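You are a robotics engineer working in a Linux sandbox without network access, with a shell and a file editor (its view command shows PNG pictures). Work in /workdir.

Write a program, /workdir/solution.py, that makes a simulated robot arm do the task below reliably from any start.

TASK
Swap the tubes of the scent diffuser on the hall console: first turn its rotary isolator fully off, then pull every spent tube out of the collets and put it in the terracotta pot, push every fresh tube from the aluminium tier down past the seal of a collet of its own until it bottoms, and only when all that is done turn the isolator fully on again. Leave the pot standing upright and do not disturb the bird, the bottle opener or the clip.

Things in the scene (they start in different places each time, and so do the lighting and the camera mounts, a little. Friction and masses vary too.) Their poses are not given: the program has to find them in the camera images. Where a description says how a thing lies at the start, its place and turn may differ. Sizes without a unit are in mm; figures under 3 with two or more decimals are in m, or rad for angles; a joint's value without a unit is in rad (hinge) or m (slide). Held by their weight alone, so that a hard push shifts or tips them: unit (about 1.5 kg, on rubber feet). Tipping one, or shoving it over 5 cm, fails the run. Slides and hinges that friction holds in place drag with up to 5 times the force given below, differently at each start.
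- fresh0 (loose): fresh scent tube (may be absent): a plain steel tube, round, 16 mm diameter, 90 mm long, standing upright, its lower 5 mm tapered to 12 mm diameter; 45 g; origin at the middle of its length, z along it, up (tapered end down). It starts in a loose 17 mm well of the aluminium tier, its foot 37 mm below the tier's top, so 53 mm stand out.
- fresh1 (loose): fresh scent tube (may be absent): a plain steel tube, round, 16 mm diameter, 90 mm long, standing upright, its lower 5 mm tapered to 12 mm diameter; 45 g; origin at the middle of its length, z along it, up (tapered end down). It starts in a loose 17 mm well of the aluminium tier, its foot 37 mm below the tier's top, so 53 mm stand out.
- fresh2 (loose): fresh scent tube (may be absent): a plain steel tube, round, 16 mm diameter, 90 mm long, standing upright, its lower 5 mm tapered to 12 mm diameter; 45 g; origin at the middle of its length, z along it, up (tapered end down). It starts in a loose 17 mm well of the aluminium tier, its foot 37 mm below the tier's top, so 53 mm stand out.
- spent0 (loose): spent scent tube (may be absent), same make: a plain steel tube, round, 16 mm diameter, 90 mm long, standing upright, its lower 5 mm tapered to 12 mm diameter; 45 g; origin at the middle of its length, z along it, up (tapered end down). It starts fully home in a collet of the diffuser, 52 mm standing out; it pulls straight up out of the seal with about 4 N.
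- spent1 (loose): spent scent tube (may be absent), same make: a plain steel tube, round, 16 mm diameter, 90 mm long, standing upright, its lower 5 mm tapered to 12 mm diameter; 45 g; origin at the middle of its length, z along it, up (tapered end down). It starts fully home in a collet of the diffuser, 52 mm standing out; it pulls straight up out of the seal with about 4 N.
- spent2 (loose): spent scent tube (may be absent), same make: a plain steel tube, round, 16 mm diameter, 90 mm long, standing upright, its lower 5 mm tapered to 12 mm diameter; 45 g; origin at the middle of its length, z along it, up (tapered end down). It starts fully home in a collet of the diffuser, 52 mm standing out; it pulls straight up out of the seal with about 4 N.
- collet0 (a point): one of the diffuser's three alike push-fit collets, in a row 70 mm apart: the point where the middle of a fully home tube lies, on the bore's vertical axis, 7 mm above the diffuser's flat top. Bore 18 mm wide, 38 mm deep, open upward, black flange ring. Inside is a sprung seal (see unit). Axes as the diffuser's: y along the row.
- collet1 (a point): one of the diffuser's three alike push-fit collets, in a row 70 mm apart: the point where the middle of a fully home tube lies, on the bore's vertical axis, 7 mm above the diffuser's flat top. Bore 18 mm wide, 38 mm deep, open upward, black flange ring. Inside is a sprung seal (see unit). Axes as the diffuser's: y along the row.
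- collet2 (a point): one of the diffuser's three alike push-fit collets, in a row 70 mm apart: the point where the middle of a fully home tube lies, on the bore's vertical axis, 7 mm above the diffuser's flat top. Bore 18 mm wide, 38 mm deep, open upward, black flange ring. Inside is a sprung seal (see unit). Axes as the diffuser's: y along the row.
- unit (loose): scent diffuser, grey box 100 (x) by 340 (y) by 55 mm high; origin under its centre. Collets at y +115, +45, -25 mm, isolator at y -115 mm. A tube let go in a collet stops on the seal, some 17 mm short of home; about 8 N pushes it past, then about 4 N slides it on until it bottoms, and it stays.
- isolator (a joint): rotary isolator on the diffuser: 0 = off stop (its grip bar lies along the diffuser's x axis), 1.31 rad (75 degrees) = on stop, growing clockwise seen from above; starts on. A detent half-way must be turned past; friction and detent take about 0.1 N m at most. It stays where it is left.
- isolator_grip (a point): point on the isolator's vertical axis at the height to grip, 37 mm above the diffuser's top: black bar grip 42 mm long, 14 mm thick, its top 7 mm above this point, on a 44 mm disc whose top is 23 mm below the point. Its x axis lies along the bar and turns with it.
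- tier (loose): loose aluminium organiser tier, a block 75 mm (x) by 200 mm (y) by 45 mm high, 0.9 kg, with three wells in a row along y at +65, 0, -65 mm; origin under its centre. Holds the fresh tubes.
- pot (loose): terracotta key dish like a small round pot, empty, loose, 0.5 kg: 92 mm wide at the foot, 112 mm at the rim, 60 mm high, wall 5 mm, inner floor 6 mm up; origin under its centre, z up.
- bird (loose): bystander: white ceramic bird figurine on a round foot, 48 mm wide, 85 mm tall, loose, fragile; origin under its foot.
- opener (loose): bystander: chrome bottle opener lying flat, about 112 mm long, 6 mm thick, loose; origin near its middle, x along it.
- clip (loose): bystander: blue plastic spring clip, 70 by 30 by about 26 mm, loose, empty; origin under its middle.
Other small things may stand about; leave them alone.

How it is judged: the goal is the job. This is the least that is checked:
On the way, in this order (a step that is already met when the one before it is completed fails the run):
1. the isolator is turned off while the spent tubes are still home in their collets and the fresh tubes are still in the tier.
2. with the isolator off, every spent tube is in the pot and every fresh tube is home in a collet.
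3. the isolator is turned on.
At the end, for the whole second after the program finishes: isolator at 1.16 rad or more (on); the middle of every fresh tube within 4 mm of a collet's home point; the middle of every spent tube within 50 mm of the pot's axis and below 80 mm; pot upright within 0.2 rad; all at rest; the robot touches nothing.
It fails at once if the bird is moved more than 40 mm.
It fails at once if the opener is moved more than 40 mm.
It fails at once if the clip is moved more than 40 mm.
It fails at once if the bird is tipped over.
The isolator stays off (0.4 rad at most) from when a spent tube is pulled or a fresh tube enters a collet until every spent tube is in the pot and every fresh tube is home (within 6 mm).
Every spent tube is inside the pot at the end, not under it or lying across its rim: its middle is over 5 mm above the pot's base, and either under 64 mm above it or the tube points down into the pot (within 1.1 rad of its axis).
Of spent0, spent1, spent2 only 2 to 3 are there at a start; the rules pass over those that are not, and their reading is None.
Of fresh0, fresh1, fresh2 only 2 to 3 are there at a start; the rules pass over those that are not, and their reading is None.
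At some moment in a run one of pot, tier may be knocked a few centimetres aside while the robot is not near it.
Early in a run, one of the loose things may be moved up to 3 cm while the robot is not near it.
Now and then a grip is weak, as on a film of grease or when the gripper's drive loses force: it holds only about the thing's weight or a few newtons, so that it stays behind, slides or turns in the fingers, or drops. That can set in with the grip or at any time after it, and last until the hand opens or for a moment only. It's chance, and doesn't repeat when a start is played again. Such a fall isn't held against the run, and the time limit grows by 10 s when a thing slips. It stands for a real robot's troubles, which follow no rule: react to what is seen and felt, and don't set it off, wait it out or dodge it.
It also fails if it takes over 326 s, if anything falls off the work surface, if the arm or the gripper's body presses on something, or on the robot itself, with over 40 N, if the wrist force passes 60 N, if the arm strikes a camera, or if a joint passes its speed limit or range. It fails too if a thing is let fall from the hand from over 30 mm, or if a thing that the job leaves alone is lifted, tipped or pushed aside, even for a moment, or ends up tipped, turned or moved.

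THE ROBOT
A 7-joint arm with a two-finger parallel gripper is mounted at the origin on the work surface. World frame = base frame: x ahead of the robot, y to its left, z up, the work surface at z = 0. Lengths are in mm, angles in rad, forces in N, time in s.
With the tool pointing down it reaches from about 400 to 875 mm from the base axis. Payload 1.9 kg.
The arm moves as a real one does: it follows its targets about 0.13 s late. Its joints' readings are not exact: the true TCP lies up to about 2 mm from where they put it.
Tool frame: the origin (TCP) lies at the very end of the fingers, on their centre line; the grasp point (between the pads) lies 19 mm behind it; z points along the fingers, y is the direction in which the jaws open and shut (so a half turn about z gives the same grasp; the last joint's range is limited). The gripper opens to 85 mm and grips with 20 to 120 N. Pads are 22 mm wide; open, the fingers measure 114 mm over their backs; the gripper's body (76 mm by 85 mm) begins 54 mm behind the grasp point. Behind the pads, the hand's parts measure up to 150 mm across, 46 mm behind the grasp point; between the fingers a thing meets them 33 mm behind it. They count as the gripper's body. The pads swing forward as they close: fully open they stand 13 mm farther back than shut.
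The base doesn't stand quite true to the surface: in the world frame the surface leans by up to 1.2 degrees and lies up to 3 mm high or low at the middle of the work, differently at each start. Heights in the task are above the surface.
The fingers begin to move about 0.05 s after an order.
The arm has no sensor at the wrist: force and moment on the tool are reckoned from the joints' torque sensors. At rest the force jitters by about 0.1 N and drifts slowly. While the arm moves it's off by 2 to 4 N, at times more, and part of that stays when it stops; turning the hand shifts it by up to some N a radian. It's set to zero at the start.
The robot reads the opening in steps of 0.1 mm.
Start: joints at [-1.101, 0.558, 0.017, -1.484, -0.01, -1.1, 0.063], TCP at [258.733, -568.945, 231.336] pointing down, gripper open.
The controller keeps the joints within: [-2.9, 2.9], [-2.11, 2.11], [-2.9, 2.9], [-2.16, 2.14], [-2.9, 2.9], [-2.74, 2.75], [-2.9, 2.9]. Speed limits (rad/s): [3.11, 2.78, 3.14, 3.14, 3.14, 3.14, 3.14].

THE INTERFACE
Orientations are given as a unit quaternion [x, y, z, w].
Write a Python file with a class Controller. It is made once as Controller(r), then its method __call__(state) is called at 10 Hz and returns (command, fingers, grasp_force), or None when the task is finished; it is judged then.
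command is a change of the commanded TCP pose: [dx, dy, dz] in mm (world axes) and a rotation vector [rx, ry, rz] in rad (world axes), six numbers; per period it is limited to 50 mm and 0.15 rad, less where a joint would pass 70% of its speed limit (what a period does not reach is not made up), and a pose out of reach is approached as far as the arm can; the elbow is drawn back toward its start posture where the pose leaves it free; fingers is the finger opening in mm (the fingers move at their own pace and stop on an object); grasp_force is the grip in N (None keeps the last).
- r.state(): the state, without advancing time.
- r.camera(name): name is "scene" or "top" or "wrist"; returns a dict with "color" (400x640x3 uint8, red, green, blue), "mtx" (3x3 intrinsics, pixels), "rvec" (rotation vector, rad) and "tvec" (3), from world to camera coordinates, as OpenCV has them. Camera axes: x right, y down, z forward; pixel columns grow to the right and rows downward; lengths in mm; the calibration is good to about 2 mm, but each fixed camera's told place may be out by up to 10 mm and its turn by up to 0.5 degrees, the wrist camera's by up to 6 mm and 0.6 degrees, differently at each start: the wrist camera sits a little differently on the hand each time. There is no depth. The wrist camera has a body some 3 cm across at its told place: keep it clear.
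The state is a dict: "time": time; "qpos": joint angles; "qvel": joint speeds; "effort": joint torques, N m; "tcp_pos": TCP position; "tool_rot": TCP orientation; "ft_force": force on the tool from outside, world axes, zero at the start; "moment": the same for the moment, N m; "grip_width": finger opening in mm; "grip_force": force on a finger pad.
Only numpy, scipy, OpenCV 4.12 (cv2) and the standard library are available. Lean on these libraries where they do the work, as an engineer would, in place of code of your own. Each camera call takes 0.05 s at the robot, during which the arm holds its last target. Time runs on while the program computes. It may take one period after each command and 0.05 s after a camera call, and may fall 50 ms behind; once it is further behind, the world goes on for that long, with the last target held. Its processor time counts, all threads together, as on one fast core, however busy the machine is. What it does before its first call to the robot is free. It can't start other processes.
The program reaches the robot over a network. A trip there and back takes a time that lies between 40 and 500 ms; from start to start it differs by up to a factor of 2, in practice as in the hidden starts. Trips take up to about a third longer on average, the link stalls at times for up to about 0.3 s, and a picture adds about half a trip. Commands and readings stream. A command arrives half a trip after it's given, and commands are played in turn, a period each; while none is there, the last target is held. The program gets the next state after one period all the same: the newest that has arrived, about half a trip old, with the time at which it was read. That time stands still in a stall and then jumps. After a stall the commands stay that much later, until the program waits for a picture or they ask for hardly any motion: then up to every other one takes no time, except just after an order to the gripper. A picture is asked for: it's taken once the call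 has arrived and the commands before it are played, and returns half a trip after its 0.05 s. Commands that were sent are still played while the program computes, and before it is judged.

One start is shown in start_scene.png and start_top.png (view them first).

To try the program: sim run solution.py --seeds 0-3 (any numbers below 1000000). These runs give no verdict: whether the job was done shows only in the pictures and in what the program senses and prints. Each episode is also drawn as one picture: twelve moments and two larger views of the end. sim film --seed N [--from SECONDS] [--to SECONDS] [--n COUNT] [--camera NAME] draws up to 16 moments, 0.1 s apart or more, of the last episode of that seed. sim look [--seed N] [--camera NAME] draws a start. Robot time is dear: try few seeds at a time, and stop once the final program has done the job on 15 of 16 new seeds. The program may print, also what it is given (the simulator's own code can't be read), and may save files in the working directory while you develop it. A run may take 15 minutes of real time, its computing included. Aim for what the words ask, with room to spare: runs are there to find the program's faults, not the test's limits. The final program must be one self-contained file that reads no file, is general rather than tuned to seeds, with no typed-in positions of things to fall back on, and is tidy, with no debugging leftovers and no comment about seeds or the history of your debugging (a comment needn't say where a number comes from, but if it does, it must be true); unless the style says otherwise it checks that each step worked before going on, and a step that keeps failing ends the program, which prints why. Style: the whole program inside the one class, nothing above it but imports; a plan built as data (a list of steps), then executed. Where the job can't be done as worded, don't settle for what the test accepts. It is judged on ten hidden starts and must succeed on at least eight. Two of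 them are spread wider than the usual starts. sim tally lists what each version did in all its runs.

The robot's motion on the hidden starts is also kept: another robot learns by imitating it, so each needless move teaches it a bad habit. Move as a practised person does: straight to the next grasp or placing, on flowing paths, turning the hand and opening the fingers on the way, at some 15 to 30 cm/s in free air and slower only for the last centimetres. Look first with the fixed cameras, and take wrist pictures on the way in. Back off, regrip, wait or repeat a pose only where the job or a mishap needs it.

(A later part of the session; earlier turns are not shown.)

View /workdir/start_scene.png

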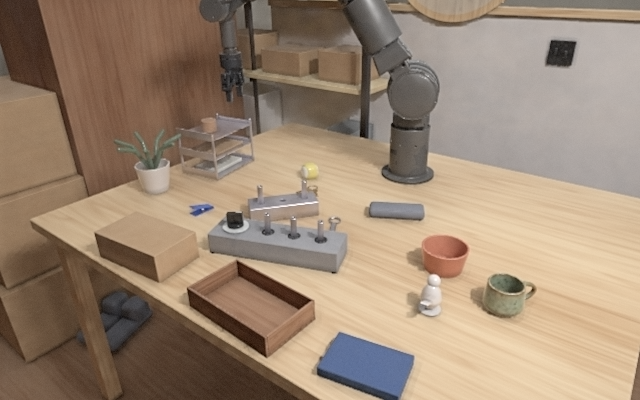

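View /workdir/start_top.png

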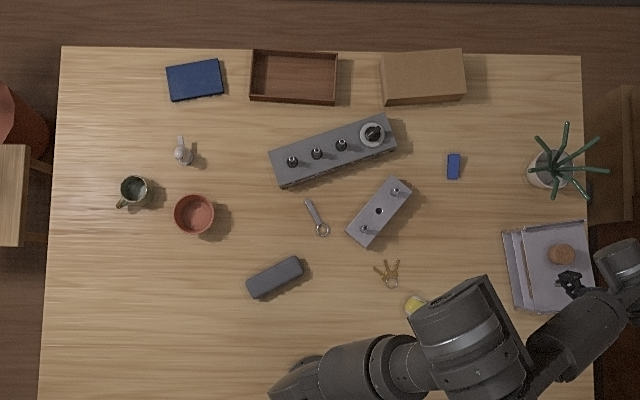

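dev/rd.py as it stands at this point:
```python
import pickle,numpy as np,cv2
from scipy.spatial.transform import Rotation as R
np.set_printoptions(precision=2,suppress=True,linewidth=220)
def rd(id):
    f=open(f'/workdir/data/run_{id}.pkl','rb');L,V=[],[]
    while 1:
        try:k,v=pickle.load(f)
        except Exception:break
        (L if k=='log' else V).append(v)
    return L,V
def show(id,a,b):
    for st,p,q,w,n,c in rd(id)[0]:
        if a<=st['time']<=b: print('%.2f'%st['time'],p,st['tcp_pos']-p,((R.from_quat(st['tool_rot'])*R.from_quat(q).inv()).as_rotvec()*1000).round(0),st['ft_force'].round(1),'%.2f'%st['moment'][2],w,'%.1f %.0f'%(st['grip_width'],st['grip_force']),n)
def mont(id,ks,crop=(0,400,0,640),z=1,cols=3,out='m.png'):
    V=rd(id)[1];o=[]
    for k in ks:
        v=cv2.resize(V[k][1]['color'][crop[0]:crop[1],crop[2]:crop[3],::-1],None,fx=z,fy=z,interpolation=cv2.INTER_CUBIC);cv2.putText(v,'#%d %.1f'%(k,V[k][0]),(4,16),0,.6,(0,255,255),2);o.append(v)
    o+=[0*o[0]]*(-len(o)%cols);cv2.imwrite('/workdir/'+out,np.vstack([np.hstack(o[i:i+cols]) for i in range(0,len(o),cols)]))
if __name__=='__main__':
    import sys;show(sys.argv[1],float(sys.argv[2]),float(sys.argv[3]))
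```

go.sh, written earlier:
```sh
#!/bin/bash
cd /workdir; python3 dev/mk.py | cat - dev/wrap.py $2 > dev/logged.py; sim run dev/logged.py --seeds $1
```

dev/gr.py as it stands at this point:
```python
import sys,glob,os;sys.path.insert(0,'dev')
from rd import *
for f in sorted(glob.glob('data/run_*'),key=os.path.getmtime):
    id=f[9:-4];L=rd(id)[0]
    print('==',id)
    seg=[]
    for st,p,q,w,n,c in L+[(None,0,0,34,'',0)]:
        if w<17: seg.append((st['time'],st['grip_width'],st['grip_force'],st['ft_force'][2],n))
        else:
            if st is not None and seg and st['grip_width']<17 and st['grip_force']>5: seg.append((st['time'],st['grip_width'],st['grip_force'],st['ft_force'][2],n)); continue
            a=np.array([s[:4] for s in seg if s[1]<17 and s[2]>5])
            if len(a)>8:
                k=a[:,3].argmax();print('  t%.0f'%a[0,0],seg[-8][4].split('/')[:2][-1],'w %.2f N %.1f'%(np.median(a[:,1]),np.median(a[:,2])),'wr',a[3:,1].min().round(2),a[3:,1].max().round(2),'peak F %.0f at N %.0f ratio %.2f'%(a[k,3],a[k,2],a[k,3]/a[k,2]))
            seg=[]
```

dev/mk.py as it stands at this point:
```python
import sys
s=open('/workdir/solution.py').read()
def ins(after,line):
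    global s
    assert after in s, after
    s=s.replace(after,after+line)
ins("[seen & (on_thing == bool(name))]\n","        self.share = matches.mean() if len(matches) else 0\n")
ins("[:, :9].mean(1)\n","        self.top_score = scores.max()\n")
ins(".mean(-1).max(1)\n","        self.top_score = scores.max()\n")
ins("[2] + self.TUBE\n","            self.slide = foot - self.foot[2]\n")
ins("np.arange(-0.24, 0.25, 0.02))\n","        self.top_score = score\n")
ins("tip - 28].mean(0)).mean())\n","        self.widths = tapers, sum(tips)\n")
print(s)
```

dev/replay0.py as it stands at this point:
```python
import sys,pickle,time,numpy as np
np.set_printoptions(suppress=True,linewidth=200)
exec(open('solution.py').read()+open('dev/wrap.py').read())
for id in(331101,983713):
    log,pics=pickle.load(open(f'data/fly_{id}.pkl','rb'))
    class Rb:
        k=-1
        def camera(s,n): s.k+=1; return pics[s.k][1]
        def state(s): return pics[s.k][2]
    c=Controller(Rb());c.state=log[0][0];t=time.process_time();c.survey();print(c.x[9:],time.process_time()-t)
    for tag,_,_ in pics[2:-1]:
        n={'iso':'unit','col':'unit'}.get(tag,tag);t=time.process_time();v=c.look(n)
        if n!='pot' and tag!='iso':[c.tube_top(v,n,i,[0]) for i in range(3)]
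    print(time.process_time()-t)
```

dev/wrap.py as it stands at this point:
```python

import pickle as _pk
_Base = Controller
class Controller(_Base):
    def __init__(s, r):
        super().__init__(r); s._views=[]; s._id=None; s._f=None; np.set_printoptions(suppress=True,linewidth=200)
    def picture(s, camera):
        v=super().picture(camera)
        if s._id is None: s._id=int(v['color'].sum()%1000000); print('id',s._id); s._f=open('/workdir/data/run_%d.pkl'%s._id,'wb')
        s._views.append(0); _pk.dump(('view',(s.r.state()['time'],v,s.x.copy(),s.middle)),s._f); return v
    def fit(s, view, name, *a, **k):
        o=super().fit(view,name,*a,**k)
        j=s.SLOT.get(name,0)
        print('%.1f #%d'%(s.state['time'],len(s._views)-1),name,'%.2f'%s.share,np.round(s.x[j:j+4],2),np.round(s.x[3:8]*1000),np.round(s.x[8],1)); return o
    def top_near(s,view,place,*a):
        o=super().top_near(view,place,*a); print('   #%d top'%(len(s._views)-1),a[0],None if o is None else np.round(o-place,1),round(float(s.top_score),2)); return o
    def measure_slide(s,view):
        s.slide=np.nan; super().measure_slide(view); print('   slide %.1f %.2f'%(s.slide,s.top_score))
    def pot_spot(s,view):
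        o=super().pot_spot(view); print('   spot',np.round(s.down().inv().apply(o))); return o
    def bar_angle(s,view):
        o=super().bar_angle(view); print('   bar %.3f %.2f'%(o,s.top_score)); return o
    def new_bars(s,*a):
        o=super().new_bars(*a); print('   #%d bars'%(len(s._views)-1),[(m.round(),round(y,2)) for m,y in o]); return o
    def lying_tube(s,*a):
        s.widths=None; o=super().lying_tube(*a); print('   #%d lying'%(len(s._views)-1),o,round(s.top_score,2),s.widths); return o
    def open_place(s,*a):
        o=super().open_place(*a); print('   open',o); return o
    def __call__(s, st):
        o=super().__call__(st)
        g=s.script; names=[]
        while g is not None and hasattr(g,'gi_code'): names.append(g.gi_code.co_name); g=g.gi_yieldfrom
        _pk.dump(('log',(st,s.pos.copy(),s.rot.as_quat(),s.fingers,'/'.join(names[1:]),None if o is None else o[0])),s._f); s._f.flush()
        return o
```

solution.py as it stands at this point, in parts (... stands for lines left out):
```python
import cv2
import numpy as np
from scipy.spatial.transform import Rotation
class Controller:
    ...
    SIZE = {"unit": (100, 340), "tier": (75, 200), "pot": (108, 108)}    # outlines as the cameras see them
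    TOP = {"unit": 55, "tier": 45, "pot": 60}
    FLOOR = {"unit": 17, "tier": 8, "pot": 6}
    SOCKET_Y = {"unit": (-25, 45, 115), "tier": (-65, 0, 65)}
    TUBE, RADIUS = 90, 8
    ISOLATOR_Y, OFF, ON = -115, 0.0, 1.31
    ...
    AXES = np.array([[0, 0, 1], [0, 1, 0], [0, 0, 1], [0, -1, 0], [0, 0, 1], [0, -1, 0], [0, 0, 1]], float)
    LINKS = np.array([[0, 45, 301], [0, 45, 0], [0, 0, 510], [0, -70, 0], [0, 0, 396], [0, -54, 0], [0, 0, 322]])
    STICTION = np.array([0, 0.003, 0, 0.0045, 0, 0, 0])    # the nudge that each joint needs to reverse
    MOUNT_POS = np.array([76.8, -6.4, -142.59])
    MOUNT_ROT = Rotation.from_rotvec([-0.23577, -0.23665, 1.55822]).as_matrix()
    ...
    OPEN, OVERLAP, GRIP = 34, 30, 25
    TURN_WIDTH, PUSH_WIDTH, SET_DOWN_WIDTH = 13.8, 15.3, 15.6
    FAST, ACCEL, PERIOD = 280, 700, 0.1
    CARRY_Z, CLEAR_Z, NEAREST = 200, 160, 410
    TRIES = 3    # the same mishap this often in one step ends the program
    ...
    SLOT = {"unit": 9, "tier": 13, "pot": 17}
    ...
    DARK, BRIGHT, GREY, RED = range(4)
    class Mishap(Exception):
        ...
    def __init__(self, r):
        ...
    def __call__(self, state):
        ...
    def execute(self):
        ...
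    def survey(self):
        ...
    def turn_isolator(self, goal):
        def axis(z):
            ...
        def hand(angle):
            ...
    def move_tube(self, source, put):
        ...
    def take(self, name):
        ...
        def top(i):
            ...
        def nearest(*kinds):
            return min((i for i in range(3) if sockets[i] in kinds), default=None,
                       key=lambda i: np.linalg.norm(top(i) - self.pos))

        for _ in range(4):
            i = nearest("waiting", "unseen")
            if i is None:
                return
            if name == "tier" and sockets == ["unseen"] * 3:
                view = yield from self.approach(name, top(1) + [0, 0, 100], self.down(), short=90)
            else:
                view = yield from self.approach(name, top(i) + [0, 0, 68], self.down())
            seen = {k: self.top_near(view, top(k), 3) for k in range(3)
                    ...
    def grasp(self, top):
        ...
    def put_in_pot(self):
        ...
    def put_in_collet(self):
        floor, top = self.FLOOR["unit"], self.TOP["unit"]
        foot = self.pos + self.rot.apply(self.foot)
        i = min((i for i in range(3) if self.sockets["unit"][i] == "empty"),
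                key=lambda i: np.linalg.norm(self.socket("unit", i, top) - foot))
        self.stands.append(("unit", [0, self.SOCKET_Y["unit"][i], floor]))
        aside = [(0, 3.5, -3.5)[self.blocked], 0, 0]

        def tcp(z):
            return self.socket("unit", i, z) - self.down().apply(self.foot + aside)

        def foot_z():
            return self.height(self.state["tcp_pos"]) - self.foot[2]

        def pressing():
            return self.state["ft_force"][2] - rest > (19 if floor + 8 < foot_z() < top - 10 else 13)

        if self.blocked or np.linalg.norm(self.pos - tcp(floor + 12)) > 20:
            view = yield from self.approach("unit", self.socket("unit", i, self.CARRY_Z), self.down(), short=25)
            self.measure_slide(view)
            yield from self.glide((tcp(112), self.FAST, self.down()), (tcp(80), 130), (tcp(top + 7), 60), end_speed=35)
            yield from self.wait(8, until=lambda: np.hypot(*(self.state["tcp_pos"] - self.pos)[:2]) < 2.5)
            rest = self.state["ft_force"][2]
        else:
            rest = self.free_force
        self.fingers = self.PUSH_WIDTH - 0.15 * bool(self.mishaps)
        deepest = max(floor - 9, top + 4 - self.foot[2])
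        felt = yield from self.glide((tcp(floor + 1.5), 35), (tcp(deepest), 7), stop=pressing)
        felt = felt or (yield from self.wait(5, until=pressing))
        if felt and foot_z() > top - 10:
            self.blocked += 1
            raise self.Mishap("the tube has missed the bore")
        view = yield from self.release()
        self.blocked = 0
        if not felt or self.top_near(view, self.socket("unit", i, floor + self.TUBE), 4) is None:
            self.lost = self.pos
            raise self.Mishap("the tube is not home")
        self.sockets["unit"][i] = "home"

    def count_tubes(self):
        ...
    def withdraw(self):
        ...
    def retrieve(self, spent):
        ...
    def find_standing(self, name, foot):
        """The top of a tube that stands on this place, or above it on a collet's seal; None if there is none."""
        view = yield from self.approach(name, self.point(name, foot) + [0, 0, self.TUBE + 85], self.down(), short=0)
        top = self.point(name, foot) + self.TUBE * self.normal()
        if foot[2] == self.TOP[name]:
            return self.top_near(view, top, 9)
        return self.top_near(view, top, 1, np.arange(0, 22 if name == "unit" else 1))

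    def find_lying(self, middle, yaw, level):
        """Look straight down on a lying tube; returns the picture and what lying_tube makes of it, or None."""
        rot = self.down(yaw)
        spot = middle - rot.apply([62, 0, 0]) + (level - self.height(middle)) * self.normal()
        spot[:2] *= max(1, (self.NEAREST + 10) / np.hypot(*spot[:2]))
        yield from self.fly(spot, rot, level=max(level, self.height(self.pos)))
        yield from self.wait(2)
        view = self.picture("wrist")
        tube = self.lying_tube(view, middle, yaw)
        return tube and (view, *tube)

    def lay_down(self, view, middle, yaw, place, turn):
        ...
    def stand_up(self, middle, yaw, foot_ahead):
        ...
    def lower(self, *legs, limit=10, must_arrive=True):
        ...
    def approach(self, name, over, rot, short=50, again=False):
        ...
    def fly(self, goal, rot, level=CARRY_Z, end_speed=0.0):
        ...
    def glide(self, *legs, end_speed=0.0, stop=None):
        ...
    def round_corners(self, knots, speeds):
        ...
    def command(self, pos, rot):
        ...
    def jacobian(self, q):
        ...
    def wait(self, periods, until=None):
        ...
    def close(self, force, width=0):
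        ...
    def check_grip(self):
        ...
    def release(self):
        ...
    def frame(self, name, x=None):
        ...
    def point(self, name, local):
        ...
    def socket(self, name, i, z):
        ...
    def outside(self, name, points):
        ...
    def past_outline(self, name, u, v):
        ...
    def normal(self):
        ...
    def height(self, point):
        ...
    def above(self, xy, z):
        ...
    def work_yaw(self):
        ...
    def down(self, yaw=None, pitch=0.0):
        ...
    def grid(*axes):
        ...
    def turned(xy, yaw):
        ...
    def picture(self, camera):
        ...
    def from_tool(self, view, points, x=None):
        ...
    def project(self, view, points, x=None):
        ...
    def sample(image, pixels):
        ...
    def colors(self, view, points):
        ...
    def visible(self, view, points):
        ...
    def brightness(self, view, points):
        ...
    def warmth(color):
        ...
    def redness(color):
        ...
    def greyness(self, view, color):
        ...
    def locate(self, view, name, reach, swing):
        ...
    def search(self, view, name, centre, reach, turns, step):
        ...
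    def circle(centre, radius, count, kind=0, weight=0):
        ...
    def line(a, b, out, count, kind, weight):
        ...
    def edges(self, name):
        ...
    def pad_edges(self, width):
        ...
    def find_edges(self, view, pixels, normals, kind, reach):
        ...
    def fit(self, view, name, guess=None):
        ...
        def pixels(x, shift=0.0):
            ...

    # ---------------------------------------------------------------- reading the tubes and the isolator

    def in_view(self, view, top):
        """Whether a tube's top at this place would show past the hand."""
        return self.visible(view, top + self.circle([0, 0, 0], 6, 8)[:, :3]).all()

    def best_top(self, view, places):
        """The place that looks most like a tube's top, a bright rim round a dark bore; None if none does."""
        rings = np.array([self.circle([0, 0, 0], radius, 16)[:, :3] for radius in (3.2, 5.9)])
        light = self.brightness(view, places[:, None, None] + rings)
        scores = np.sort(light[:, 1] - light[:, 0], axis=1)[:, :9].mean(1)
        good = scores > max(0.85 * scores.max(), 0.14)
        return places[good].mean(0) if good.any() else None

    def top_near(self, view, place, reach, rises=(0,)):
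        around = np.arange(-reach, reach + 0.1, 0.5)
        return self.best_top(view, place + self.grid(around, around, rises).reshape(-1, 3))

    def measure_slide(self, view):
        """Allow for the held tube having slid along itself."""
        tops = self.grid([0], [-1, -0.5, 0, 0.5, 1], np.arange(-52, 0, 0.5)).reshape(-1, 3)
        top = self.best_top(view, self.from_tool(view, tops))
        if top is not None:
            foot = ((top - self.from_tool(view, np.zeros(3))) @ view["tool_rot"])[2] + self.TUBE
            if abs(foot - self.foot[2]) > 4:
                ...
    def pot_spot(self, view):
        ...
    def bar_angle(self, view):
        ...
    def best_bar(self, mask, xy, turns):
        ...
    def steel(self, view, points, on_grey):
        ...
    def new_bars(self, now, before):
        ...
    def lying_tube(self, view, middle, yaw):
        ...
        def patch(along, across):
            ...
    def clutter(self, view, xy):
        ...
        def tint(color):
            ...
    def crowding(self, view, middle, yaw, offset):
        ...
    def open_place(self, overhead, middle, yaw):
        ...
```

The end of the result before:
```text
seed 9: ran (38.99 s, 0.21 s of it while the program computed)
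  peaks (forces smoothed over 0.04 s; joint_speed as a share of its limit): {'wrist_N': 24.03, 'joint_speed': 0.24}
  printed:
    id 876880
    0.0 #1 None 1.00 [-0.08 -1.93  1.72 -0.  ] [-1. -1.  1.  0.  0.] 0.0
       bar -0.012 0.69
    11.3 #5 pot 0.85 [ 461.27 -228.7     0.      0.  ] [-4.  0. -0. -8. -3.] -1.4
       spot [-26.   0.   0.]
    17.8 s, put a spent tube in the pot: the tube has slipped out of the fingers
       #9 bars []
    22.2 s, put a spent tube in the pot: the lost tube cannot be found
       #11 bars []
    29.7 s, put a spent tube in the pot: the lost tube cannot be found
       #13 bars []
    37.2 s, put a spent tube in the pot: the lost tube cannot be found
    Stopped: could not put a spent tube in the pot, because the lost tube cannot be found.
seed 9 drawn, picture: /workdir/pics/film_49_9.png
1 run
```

```bash
cd /workdir && python3 dev/rd.py 876880 15.8 19.2 | cut -c1-140; cd dev; python3 -c "
import rd
rd.mont(876880,[7,8,9,10],(0,400,0,640),1.4,2,'m.png')"; cd ..; sim film --seed 9 --from 16.5 --to 19 --n 12
```

View /workdir/m.png

```text
15.87 [565.39  79.8  140.12] [-14.38 -34.53  32.33] [-0. -2. -2.] [-2.1  3.4 -0. ] -0.25 34 34.0 0 move_tube/take/grasp/glide
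15.95 [568.87  88.11 131.27] [-17.03 -39.69  38.02] [-1.  1. -4.] [-3.1  2.3  0.1] -0.14 34 34.0 0 move_tube/take/grasp/glide
16.07 [570.59  92.38 120.39] [-13.04 -32.19  37.77] [-0. -0. -3.] [-3.6  1.6  0.1] 0.02 34 34.0 0 move_tube/take/grasp/glide
16.16 [570.68  92.82 108.23] [ -8.83 -21.14  38.54] [-0.  2. -1.] [-4.5  2.2 -1.2] 0.05 34 34.0 0 move_tube/take/grasp/glide
16.26 [570.57  92.79  97.9 ] [-4.74 -9.99 37.41] [-0.  4.  1.] [-3.1  2.9 -0.1] -0.05 34 34.0 0 move_tube/take/grasp/glide
16.38 [570.47  92.76  87.72] [-2.34 -2.35 35.41] [-0.  4.  2.] [-2.1  2.4  0.1] -0.08 34 34.0 0 move_tube/take/grasp/glide
16.48 [570.38  92.74  78.96] [ 1.56  0.24 34.56] [ 0. -1.  2.] [-2.4  4.5 -0.7] -0.24 34 34.0 0 move_tube/take/grasp/glide
16.57 [570.35  92.73  75.85] [ 3.02  0.54 27.51] [ 1. -4.  2.] [-2.3  1.5 -1.3] 0.00 34 34.0 0 move_tube/take/grasp/glide
16.68 [570.35  92.73  75.85] [ 1.91  0.15 16.9 ] [-0. -2.  2.] [-2.5  3.7  0.8] -0.20 34 34.0 0 move_tube/take/grasp/close/wait
16.77 [570.35  92.73  75.85] [ 1.15 -0.14  7.39] [-1. -1.  1.] [-2.7  2.6 -0.4] -0.09 0 34.0 0 move_tube/take/grasp/close/wait
16.88 [570.35  92.73  75.85] [ 0.38 -0.37  1.35] [-2.  1.  1.] [-1.3  3.  -0.9] -0.20 0 34.0 0 move_tube/take/grasp/close/wait
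16.97 [570.35  92.73  75.85] [ 0.34 -0.41 -0.12] [-2.  1.  1.] [-1.2  2.9  0.2] -0.18 0 31.5 0 move_tube/take/grasp/close/wait
17.07 [570.38  92.74  79.47] [ 0.57 -0.37 -3.73] [-1. -0.  3.] [-1.6  2.5  1.6] -0.12 0 15.8 3 move_tube/put_in_pot/approach/fly/glide
17.18 [570.47  92.76  88.26] [  0.52  -0.4  -12.47] [-1. -0.  4.] [-1.4  2.2  4.9] -0.16 0 15.1 27 move_tube/put_in_pot/approach/fly/glide
17.27 [570.57  92.79  98.02] [  0.3   -0.23 -22.32] [-1.  0.  3.] [-1.3  0.5  2. ] -0.14 0 15.1 27 move_tube/put_in_pot/approach/fly/glide
17.38 [570.67  92.82 107.78] [  0.1    0.06 -31.99] [0. 0. 2.] [-0.5 -1.3 -2.2] -0.13 0 15.3 17 move_tube/put_in_pot/approach/fly/glide
17.46 [570.77  92.85 117.87] [ -0.55   0.47 -39.26] [1. 0. 3.] [ 0.2 -0.9 -1.5] -0.20 0 15.4 15 move_tube/put_in_pot/approach/fly/glide
17.57 [570.93  92.89 133.06] [ -1.72   0.47 -45.36] [1. 2. 2.] [-2.3  2.  -3.5] -0.20 0 15.4 11 move_tube/put_in_pot/approach/fly/glide
17.68 [571.14  92.95 153.81] [ -0.96   0.78 -54.48] [1. 0. 2.] [-1.7  2.9 -1.9] -0.20 0 15.0 10 move_tube/put_in_pot/approach/fly/glide
17.77 [571.14  92.95 156.7 ] [ -0.64   0.8  -47.  ] [ 2. -0.  1.] [-2.5  3.6 -0.9] -0.20 34 6.3 0 move_tube/retrieve/find_standing/approach/
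17.85 [570.9   92.85 165.22] [ -0.52   0.72 -47.36] [1. 1. 1.] [-2.6  2.9 -4.1] -0.13 34 0.0 0 move_tube/retrieve/find_standing/approach/fly
17.98 [570.27  92.6  179.08] [ -0.15   0.91 -42.6 ] [2. 3. 1.] [-2.1  4.1 -2.3] -0.25 34 0.0 0 move_tube/retrieve/find_standing/approach/fly
18.07 [569.74  92.38 190.85] [  1.81   1.57 -38.42] [ 3. -2.  1.] [-0.8  3.2 -2.2] -0.22 34 12.0 0 move_tube/retrieve/find_standing/approach
18.17 [569.51  91.61 203.93] [  1.72   2.26 -44.53] [ 4. -2.  2.] [-2.5  4.1 -2.9] -0.24 34 25.8 0 move_tube/retrieve/fly/glide
18.53 [567.15  86.25 218.72] [  3.06   7.72 -26.77] [ 5. -3. 12.] [-1.4  4.5 -2.7] -0.31 34 34.0 0 move_tube/retrieve/fly/glide
18.66 [562.02  75.17 227.76] [  7.27  17.89 -35.51] [ 2.  0. 36.] [-1.1  4.7 -4.3] -0.34 34 34.0 0 move_tube/retrieve/fly/glide
18.76 [555.74  61.79 230.19] [ 12.37  30.86 -32.09] [ 1.  6. 64.] [-1.6  4.2 -3.3] -0.27 34 34.0 0 move_tube/retrieve/fly/glide
18.84 [547.45  44.19 230.23] [ 19.74  47.02 -20.98] [ 1.  5. 98.] [-0.9  4.3 -1.8] -0.21 34 34.0 0 move_tube/retrieve/fly/glide
18.96 [538.03  24.2  230.26] [26.08 56.61 -5.4 ] [ -2.  -1. 122.] [-2.   4.3 -2.2] -0.26 34 34.0 0 move_tube/retrieve/fly/glide
19.06 [527.41   1.67 230.3 ] [33.88 64.99  2.  ] [ -6.  -7. 145.] [-1.   2.9 -0.8] -0.17 34 34.0 0 move_tube/retrieve/fly/glide
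19.15 [516.64 -21.2  230.34] [35.12 73.03  1.78] [ -4.   2. 160.] [-1.8  4.9 -0.9] -0.29 34 34.0 0 move_tube/retrieve/fly/glide
picture: /workdir/pics/part_0_9.png
```

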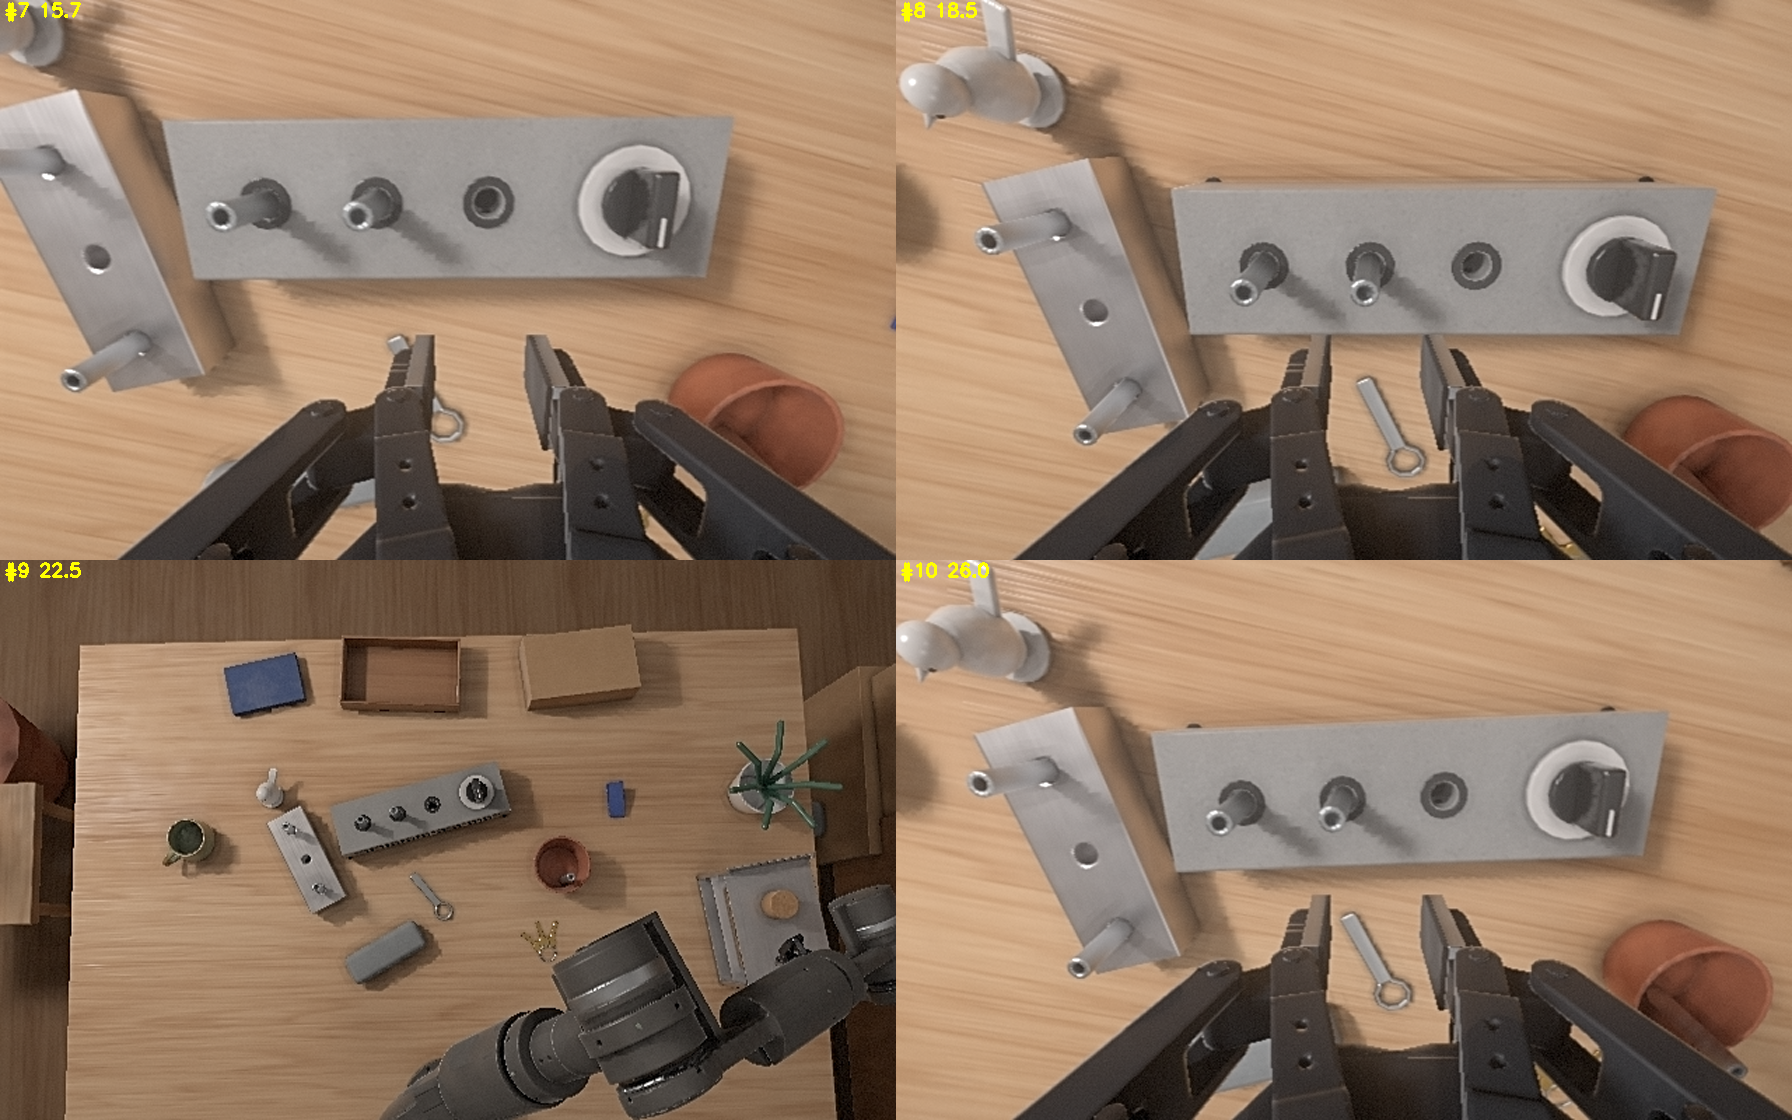

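```bash
cd /workdir && python3 - <<'E'
s=open('solution.py').read()
def rep(a,b):
    global s
    assert s.count(a)==1,a
    s=s.replace(a,b)
rep("""        if foot[2] == self.TOP[name]:
            return self.top_near(view, top, 9)
        return self.top_near(view, top, 1, np.arange(0, 22 if name == "unit" else 1))
""","""        if foot[2] == self.TOP[name]:
            return self.top_near(view, top, 9)
        # One picture cannot tell a raised tube from a leaning one, so the least lean that fits is taken.
        for lean in 1, 2.5, 4.5:
            found = self.top_near(view, top, lean, np.arange(0, 22 if name == "unit" else 1))
            if found is not None:
                return found
        return None
""")
open('solution.py','w').write(s)
E
cat > dev/off13.py <<'E'
import sys,subprocess,time;sys.path.insert(0,'dev')
from rd import *
exec(subprocess.check_output(['python3','dev/mk.py']).decode())
V=rd(876880)[1];c=Controller(None);c.middle=V[-1][3]
for k in 8,10,12:
  c.x=V[k+1][2]
  for i in range(3):
    t=c.socket('unit',i,107)
    for lean in 1,2.5,4.5:
        t0=time.time();o=c.top_near(V[k][1],t,lean,np.arange(22));print(k,i,lean,None if o is None else (o-t).round(1),round(float(c.top_score),2),round(time.time()-t0,3))
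E
python3 dev/off13.py
```

```text
8 0 1 None -0.0 0.005
8 0 2.5 None -0.0 0.017
8 0 4.5 None -0.0 0.057
8 1 1 None -0.01 0.003
8 1 2.5 None 0.0 0.011
8 1 4.5 [-0.5  4.5  1.3] 0.55 0.032
8 2 1 [0.6 0.1 1. ] 0.66 0.003
8 2 2.5 [ 1.3 -0.2  2.4] 0.66 0.013
8 2 4.5 [ 2.  -0.5  4.1] 0.66 0.031
10 0 1 None -0.01 0.003
10 0 2.5 None 0.03 0.014
10 0 4.5 None 0.05 0.031
10 1 1 None -0.13 0.003
10 1 2.5 None -0.01 0.013
10 1 4.5 [0.7 4.5 5.8] 0.57 0.03
10 2 1 [ 0.6 -0.2  1.2] 0.74 0.003
10 2 2.5 [ 1.3 -0.7  3. ] 0.74 0.013
10 2 4.5 [ 2.  -1.2  4.9] 0.74 0.03
12 0 1 None -0.0 0.003
12 0 2.5 None 0.03 0.013
12 0 4.5 None 0.04 0.035
12 1 1 None -0.08 0.003
12 1 2.5 None -0.01 0.013
12 1 4.5 [0.5 4.5 5.5] 0.57 0.03
12 2 1 [ 0.6 -0.1  1.1] 0.72 0.003
12 2 2.5 [ 1.3 -0.6  2.9] 0.72 0.013
12 2 4.5 [ 2.1 -1.2  5. ] 0.72 0.031
```

```bash
cd /workdir && python3 - <<'E'
s=open('solution.py').read()
def rep(a,b):
    global s
    assert s.count(a)==1,a
    s=s.replace(a,b)
a=s.index("        # One picture cannot tell a raised");b=s.index("    def find_lying")
s=s[:a]+"""        found = self.top_near(view, top, 8, np.arange(0, 22 if name == "unit" else 1, 1.5))
        return None if found is None else top + (found - top) * [0.3, 0.3, 1]    # the grip straightens it

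"""+s[b:]
rep("def best_top(self, view, places):","def best_top(self, view, places, odds=1.0):")
rep("return places[good].mean(0) if good.any() else None","return np.average(places, 0, good * odds) if good.any() else None")
rep("""    def top_near(self, view, place, reach, rises=(0,)):
        around = np.arange(-reach, reach + 0.1, 0.5)
        return self.best_top(view, place + self.grid(around, around, rises).reshape(-1, 3))
""",'''    def top_near(self, view, place, reach, rises=(0,)):
        """A tube's top near place, or None. A raised tube looks like a leaning one, so less lean is preferred."""
        around = np.arange(-reach, reach + 0.1, 0.5)
        offsets = self.grid(around, around, rises).reshape(-1, 3)
        return self.best_top(view, place + offsets, np.exp(-(offsets[:, :2] ** 2).sum(1) / 8))
''')
rep("self.top_near(view, top(k), 3)","self.top_near(view, top(k), 5)")
rep("floor + self.TUBE), 4) is None","floor + self.TUBE), 5) is None")
open('solution.py','w').write(s)
E
cat > dev/off13.py <<'E'
import sys,subprocess,time;sys.path.insert(0,'dev')
from rd import *
exec(subprocess.check_output(['python3','dev/mk.py']).decode())
for id,ks in (876880,(8,10,12)),(300622,(5,)):
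 V=rd(id)[1];c=Controller(None);c.middle=V[-1][3]
 for k in ks:
  c.x=V[k+1][2]
  for i in range(3):
    t=c.socket('unit',i,107)
    t0=time.time();o=c.top_near(V[k][1],t,8,np.arange(0,22,1.5));print(k,i,None if o is None else (o-t).round(1),round(float(c.top_score),2),round(time.time()-t0,3))
# false positives at reach 5 over all logged runs
import glob
for f in glob.glob('data/run_*'):
  id=f[9:-4];L,V=rd(id);c=Controller(None);c.middle=V[-1][3];T=np.array([l[0]['time'] for l in L]);sc=[]
  for k in range(2,len(V)-1):
    t,v,x,m=V[k];xn=V[k+1][2]
    if v['camera']!='wrist' or np.allclose(x,xn) or v['width']<30: continue
    v.setdefault('lag',np.zeros(3));c.x=np.r_[xn,0][:22]
    d={n:abs(xn-x)[j:j+2].sum() for n,j in c.SLOT.items()};name=max(d,key=d.get)
    if name=='pot': continue
    for i in range(3):
        t=c.socket(name,i,c.FLOOR[name]+90)
        if c.in_view(v,t): c.top_near(v,t,5);sc.append(round(float(c.top_score),2))
  sc=np.array(sc);print(id,len(sc),np.sort(sc[sc<.3])[-4:],np.sort(sc[sc>=.3])[:3])
E
python3 dev/off13.py
```

```text
8 0 None 0.03 0.135
8 1 [-0.1  5.   2.8] 0.55 0.058
8 2 [ 1.3 -0.2  2.5] 0.67 0.065
10 0 None 0.05 0.06
10 1 [0.4 4.7 4.7] 0.57 0.061
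10 2 [ 1.2 -0.6  2.5] 0.74 0.061
12 0 None 0.05 0.06
12 1 [0.3 4.8 4.7] 0.58 0.061
12 2 [ 1.2 -0.5  2.6] 0.71 0.061
5 0 None 0.04 0.073
5 1 [1.  1.4 3.3] 0.92 0.062
5 2 [ 0.7 -0.7  2.9] 1.04 0.062
344317 17 [0.01 0.01 0.01 0.02] [1.01 1.03 1.13]
521903 18 [-0.    0.01  0.04  0.24] [0.75 0.79 0.8 ]
665522 9 [0.02 0.02 0.02 0.03] [0.94 1.02 1.15]
968702 20 [0.03 0.17 0.17 0.19] [0.4  0.72 0.75]
254301 18 [0.   0.   0.   0.06] [0.75 0.77 0.78]
983713 7 [0.   0.03] [0.63 0.85 0.87]
300622 19 [0.03 0.03 0.05 0.1 ] [0.46 0.57 0.57]
876880 15 [-0.    0.04  0.05  0.12] [0.55 0.57 0.58]
740497 3 [] [1.04 1.22 1.42]
92452 16 [0.   0.   0.01 0.28] [0.65 0.68 0.71]
55264 18 [-0.   0.   0.1] [0.49 0.5  0.51]
906626 8 [0.06] [0.79 0.92 1.02]
120949 19 [0.   0.01 0.24] [0.63 0.66 0.72]
```

```bash
cd /workdir && python3 - <<'E'
s=open('dev/off13.py').read()
s=s[:s.index('for id,ks')]+s[s.index('import glob'):]
s=s.replace("if c.in_view(v,t): c.top_near(v,t,5);sc.append(round(float(c.top_score),2))","""if c.in_view(v,t):
            o=c.top_near(v,t,5);s5=c.top_score;c.top_near(v,t,3)
            if .09<s5<.52:
                print(id,k,name,i,round(s5,2),round(c.top_score,2),o-t if o is not None else None)
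                p=c.project(v,t).astype(int);im=cv2.getRectSubPix(v['color'],(70,70),tuple(map(float,p)))[:,:,::-1];im=cv2.resize(im,None,fx=3,fy=3,interpolation=2);cv2.putText(im,'%.2f'%s5,(3,15),0,.6,(0,0,255),2);ims.append(im)""")
s=s.replace("import glob","import glob;ims=[]")
s=s[:s.index("  sc=np.array")]+"ims+=[0*ims[0]]*(-len(ims)%7);cv2.imwrite('m.png',np.vstack([np.hstack(ims[i:i+7]) for i in range(0,len(ims),7)]))\n"
open('dev/off14.py','w').write(s)
E
python3 dev/off14.py
```

View /workdir/m.png

```text
521903 19 unit 2 0.24 0.11 [ 3.69 -2.5   0.  ]
968702 10 unit 2 0.19 -0.01 [ 5. -2.  0.]
968702 21 tier 1 0.17 0.07 [3.   3.69 0.  ]
968702 21 tier 2 0.17 0.13 [-3.77  0.48  0.  ]
968702 22 tier 1 0.4 0.24 [3.2 4.  0. ]
300622 8 unit 0 0.1 -0.01 None
300622 18 unit 2 0.46 0.46 [-0.3  -1.24  0.  ]
876880 7 unit 0 0.12 0.03 None
92452 10 unit 2 0.28 0.04 [ 1.88 -4.32 -0.  ]
55264 7 unit 2 0.51 0.51 [0.06 0.42 0.  ]
55264 10 unit 1 0.49 0.49 [ 0.    0.48 -0.  ]
55264 10 unit 2 0.1 0.1 None
55264 19 tier 0 0.5 0.5 [ 1.72  0.74 -0.  ]
120949 10 unit 2 0.24 -0.01 [ 4.75 -2.49  0.  ]
```

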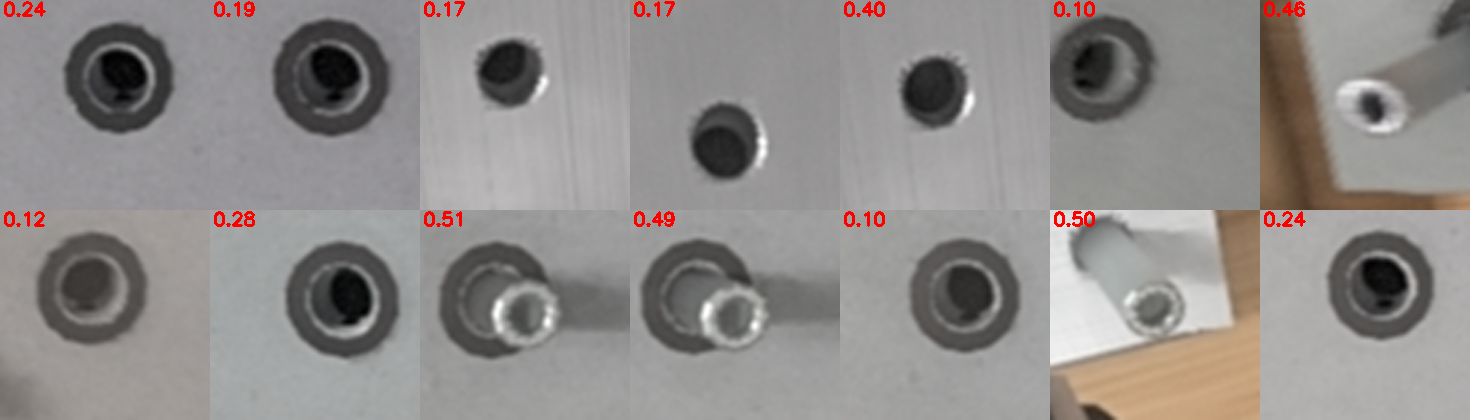

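```bash
cd /workdir && cat > dev/off15.py <<'E'
import sys,subprocess,time,glob;sys.path.insert(0,'dev')
from rd import *
exec(subprocess.check_output(['python3','dev/mk.py']).decode())
for f in glob.glob('data/run_*'):
  id=f[9:-4];L,V=rd(id);c=Controller(None);c.middle=V[-1][3];sc=[]
  for k in range(2,len(V)-1):
    t,v,x,m=V[k];xn=V[k+1][2]
    if v['camera']!='wrist' or np.allclose(x,xn) or v['width']<30: continue
    v.setdefault('lag',np.zeros(3));c.x=np.r_[xn,0][:22]
    d={n:abs(xn-x)[j:j+2].sum() for n,j in c.SLOT.items()};name=max(d,key=d.get)
    if name=='pot': continue
    for i in range(3):
        t=c.socket(name,i,c.FLOOR[name]+90)
        if c.in_view(v,t):
            o=c.top_near(v,t,5)
            if o is not None:
                rim=c.brightness(v,o+c.circle([0,0,0],5.9,16)[:,:3]).mean()
                lid=np.median(c.brightness(v,c.point(name,c.grid([-28,28],np.arange(-90,91,20),[c.TOP[name]]))))
                sc.append((c.top_score,rim-np.log(np.median(v['color'][:240].mean(-1))+6),rim-lid))
  sc=np.array(sc);lo=sc[:,0]<.42;print(id,'false',sc[lo].round(2).tolist(),'true min',sc[~lo].min(0),'max',sc[~lo].max(0))
E
python3 dev/off15.py
```

```text
344317 false [] true min [ 1.01  0.25 -0.25] max [1.26 0.61 0.54]
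521903 false [[0.24, -1.13, -1.12]] true min [ 0.75 -0.26 -0.19] max [1.22 0.56 0.51]
665522 false [] true min [ 0.94  0.17 -0.16] max [1.32 0.46 0.39]
968702 false [[0.19, -1.08, -1.03], [0.17, -0.41, -0.47], [0.17, -0.51, -0.57], [0.4, -0.7, -0.76]] true min [ 0.72 -0.09 -0.09] max [1.29 0.39 0.32]
254301 false [] true min [ 0.75  0.   -0.14] max [1.17 0.39 0.47]
983713 false [] true min [ 0.63 -0.08 -0.04] max [0.92 0.12 0.14]
300622 false [] true min [0.46 0.09 0.08] max [1.04 0.33 0.33]
876880 false [] true min [0.55 0.06 0.08] max [0.78 0.19 0.18]
740497 false [] true min [1.04 0.22 0.19] max [1.42 0.42 0.39]
92452 false [[0.28, -1.1, -1.13]] true min [ 0.65  0.12 -0.08] max [0.91 0.2  0.16]
55264 false [] true min [ 0.49  0.02 -0.18] max [0.99 0.41 0.39]
906626 false [] true min [ 0.79 -0.04 -0.04] max [1.2  0.11 0.14]
120949 false [[0.24, -1.01, -0.97]] true min [ 0.63 -0.29 -0.52] max [1.14 0.4  0.38]
```

```bash
cd /workdir && python3 - <<'E'
s=open('solution.py').read()
def rep(a,b):
    global s
    assert s.count(a)==1,a
    s=s.replace(a,b)
rep("def best_top(self, view, places, odds=1.0):","def best_top(self, view, places, odds=1.0, lit=False):")
rep("""[:, :9].mean(1)
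""","""[:, :9].mean(1)
        if lit:    # out of the hand's shadow; an empty socket seen down its axis has such a rim too, but a dull one
            scores += np.minimum(light[:, 1].mean(1) - np.log(np.median(view["color"][:240:4, ::4].mean(-1))) + 0.1, 0)
""")
rep("def top_near(self, view, place, reach, rises=(0,)):","def top_near(self, view, place, reach, rises=(0,), lit=False):")
rep(".sum(1) / 8))",".sum(1) / 8), lit)")
rep("self.top_near(view, top(k), 5)","self.top_near(view, top(k), 5, lit=True)")
rep("""else 1, 1.5))""","""else 1, 1.5), lit=True)""")
open('solution.py','w').write(s)
s=open('dev/mk.py').read().replace('ins("[:, :9].mean(1)\\n"','ins("+ 0.1, 0)\\n"');open('dev/mk.py','w').write(s)
s=open('dev/wrap.py').read().replace("def top_near(s,view,place,*a):","def top_near(s,view,place,*a,**k):").replace("top_near(view,place,*a)","top_near(view,place,*a,**k)");open('dev/wrap.py','w').write(s)
E
awk 'length>120' solution.py; sed -i 's/c.top_near(v,t,5);s5/c.top_near(v,t,5,lit=True);s5/; s/\.09<s5/.03<s5/' dev/off14.py; python3 dev/off14.py;  dev/go.sh 9 dev/t_inject2.py | grep -v " unit \| tier \|slide"
```

```text
968702 7 unit 0 0.03 0.01 None
300622 18 unit 2 0.46 0.46 [-0.3  -1.24  0.  ]
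55264 7 unit 2 0.51 0.51 [0.06 0.42 0.  ]
55264 10 unit 1 0.49 0.49 [ 0.    0.48 -0.  ]
55264 19 tier 0 0.5 0.5 [ 1.72  0.74 -0.  ]
120949 13 tier 0 0.5 0.63 [0.82 0.65 0.  ]
seed 9: ran (116.37 s, 0.78 s of it while the program computed)
  peaks (forces smoothed over 0.04 s; joint_speed as a share of its limit): {'wrist_N': 34.15, 'joint_speed': 0.46}
  printed:
    id 876880
    0.0 #1 None 1.00 [-0.08 -1.93  1.72 -0.  ] [-1. -1.  1.  0.  0.] 0.0
       bar -0.005 0.70
       #4 top 5 [ 0.7  0.5 -0. ] 0.7
       #4 top 5 [0.2 0.3 0. ] 0.7
       #4 top 5 [ 0.5  0.4 -0. ] 0.72
    11.4 #5 pot 0.84 [ 461.17 -228.89    0.     -0.  ] [-4.  0. -0. -7. -4.] -1.3
       spot [-26.  -0.   0.]
       #6 top 7 [-0.5 -0.5 -0. ] 0.72
       #7 top 5 [0.  0.2 0. ] 0.67
       #7 top 5 [ 0.4  0.1 -0. ] 0.8
    19.4 #8 pot 0.80 [ 462.75 -228.81    0.     -0.  ] [-5. -1.  0. -9. -3.] -1.2
       spot [0. 0. 0.]
       #9 top 7 [-1.5 -0.5 -0. ] 0.86
       #10 top 5 [ 0.4  0.1 -0. ] 0.68
    27.7 #11 pot 0.83 [ 462.89 -228.78    0.      0.  ] [-5. -1.  0. -9. -4.] -1.2
       spot [26.  0. -0.]
       #12 top 7 [-3.  -0.4  0. ] 0.79
       #13 top 5 [ 1.  0. -0.] 0.54
       #13 top 5 None 0.0
       #13 top 5 [0.1 0.  0. ] 0.76
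       #15 top 5 [-1.5 -1.4  0. ] 0.59
       #17 top 5 [ 1.2  0.4 -0. ] 0.64
    DROP 44.4417
    45.2 s, fit a fresh tube: the tube has slipped out of the fingers
       #19 top 8 None 0.02
       #20 bars [(array([615., 318.,   5.]), np.float64(-0.41))]
       #21 lying (array([606.76270443, 319.9633833 ,   4.97057519]), np.float64(-0.43159265358979326), np.float32(0.38246953)) 0.77 ([np.float32(0.051409397), np.float32(0.03507019)], np.float64(89.0))
       open (array([366.74988128, 462.16287668,   6.86435549]), np.float64(-0.07079632679489478))
       crowd 0 1.75
       crowd -10 1.56
       crowd 10 1.43
       crowd -20 1.07
       crowd 20 0.88
       crowd -30 0.5
       crowd 30 0.33
       crowd -40 1.0
       crowd 40 0.08
       #23 lying (array([367.37582066, 461.18940313,   6.86183619]), np.float64(-0.07079632679489489), np.float32(0.554633)) 0.83 ([np.float32(0.03718236), np.float32(0.021353198)], np.float64(90.25))
       #25 top 9 None 0.04
    84.4 s, fit a fresh tube: the tube has not stayed upright
       #26 top 9 None 0.03
       #27 top 8 None 0.02
       #28 bars [(array([542., 127.,  62.]), np.float64(1.17))]
       #29 lying None 0.32 None
    93.6 s, fit a fresh tube: the lost tube cannot be found
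       #30 top 9 None 0.04
       #31 top 8 None 0.02
       #32 bars [(array([542., 127.,  62.]), np.float64(1.17))]
       #33 lying None 0.31 None
    104.0 s, fit a fresh tube: the lost tube cannot be found
       #34 top 9 None 0.04
       #35 top 8 None 0.03
       #36 bars [(array([542., 127.,  62.]), np.float64(1.17))]
       #37 lying None 0.32 None
    114.8 s, fit a fresh tube: the lost tube cannot be found
    Stopped: could not fit a fresh tube, because the lost tube cannot be found.
seed 9 drawn, picture: /workdir/pics/film_50_9.png
1 run
```

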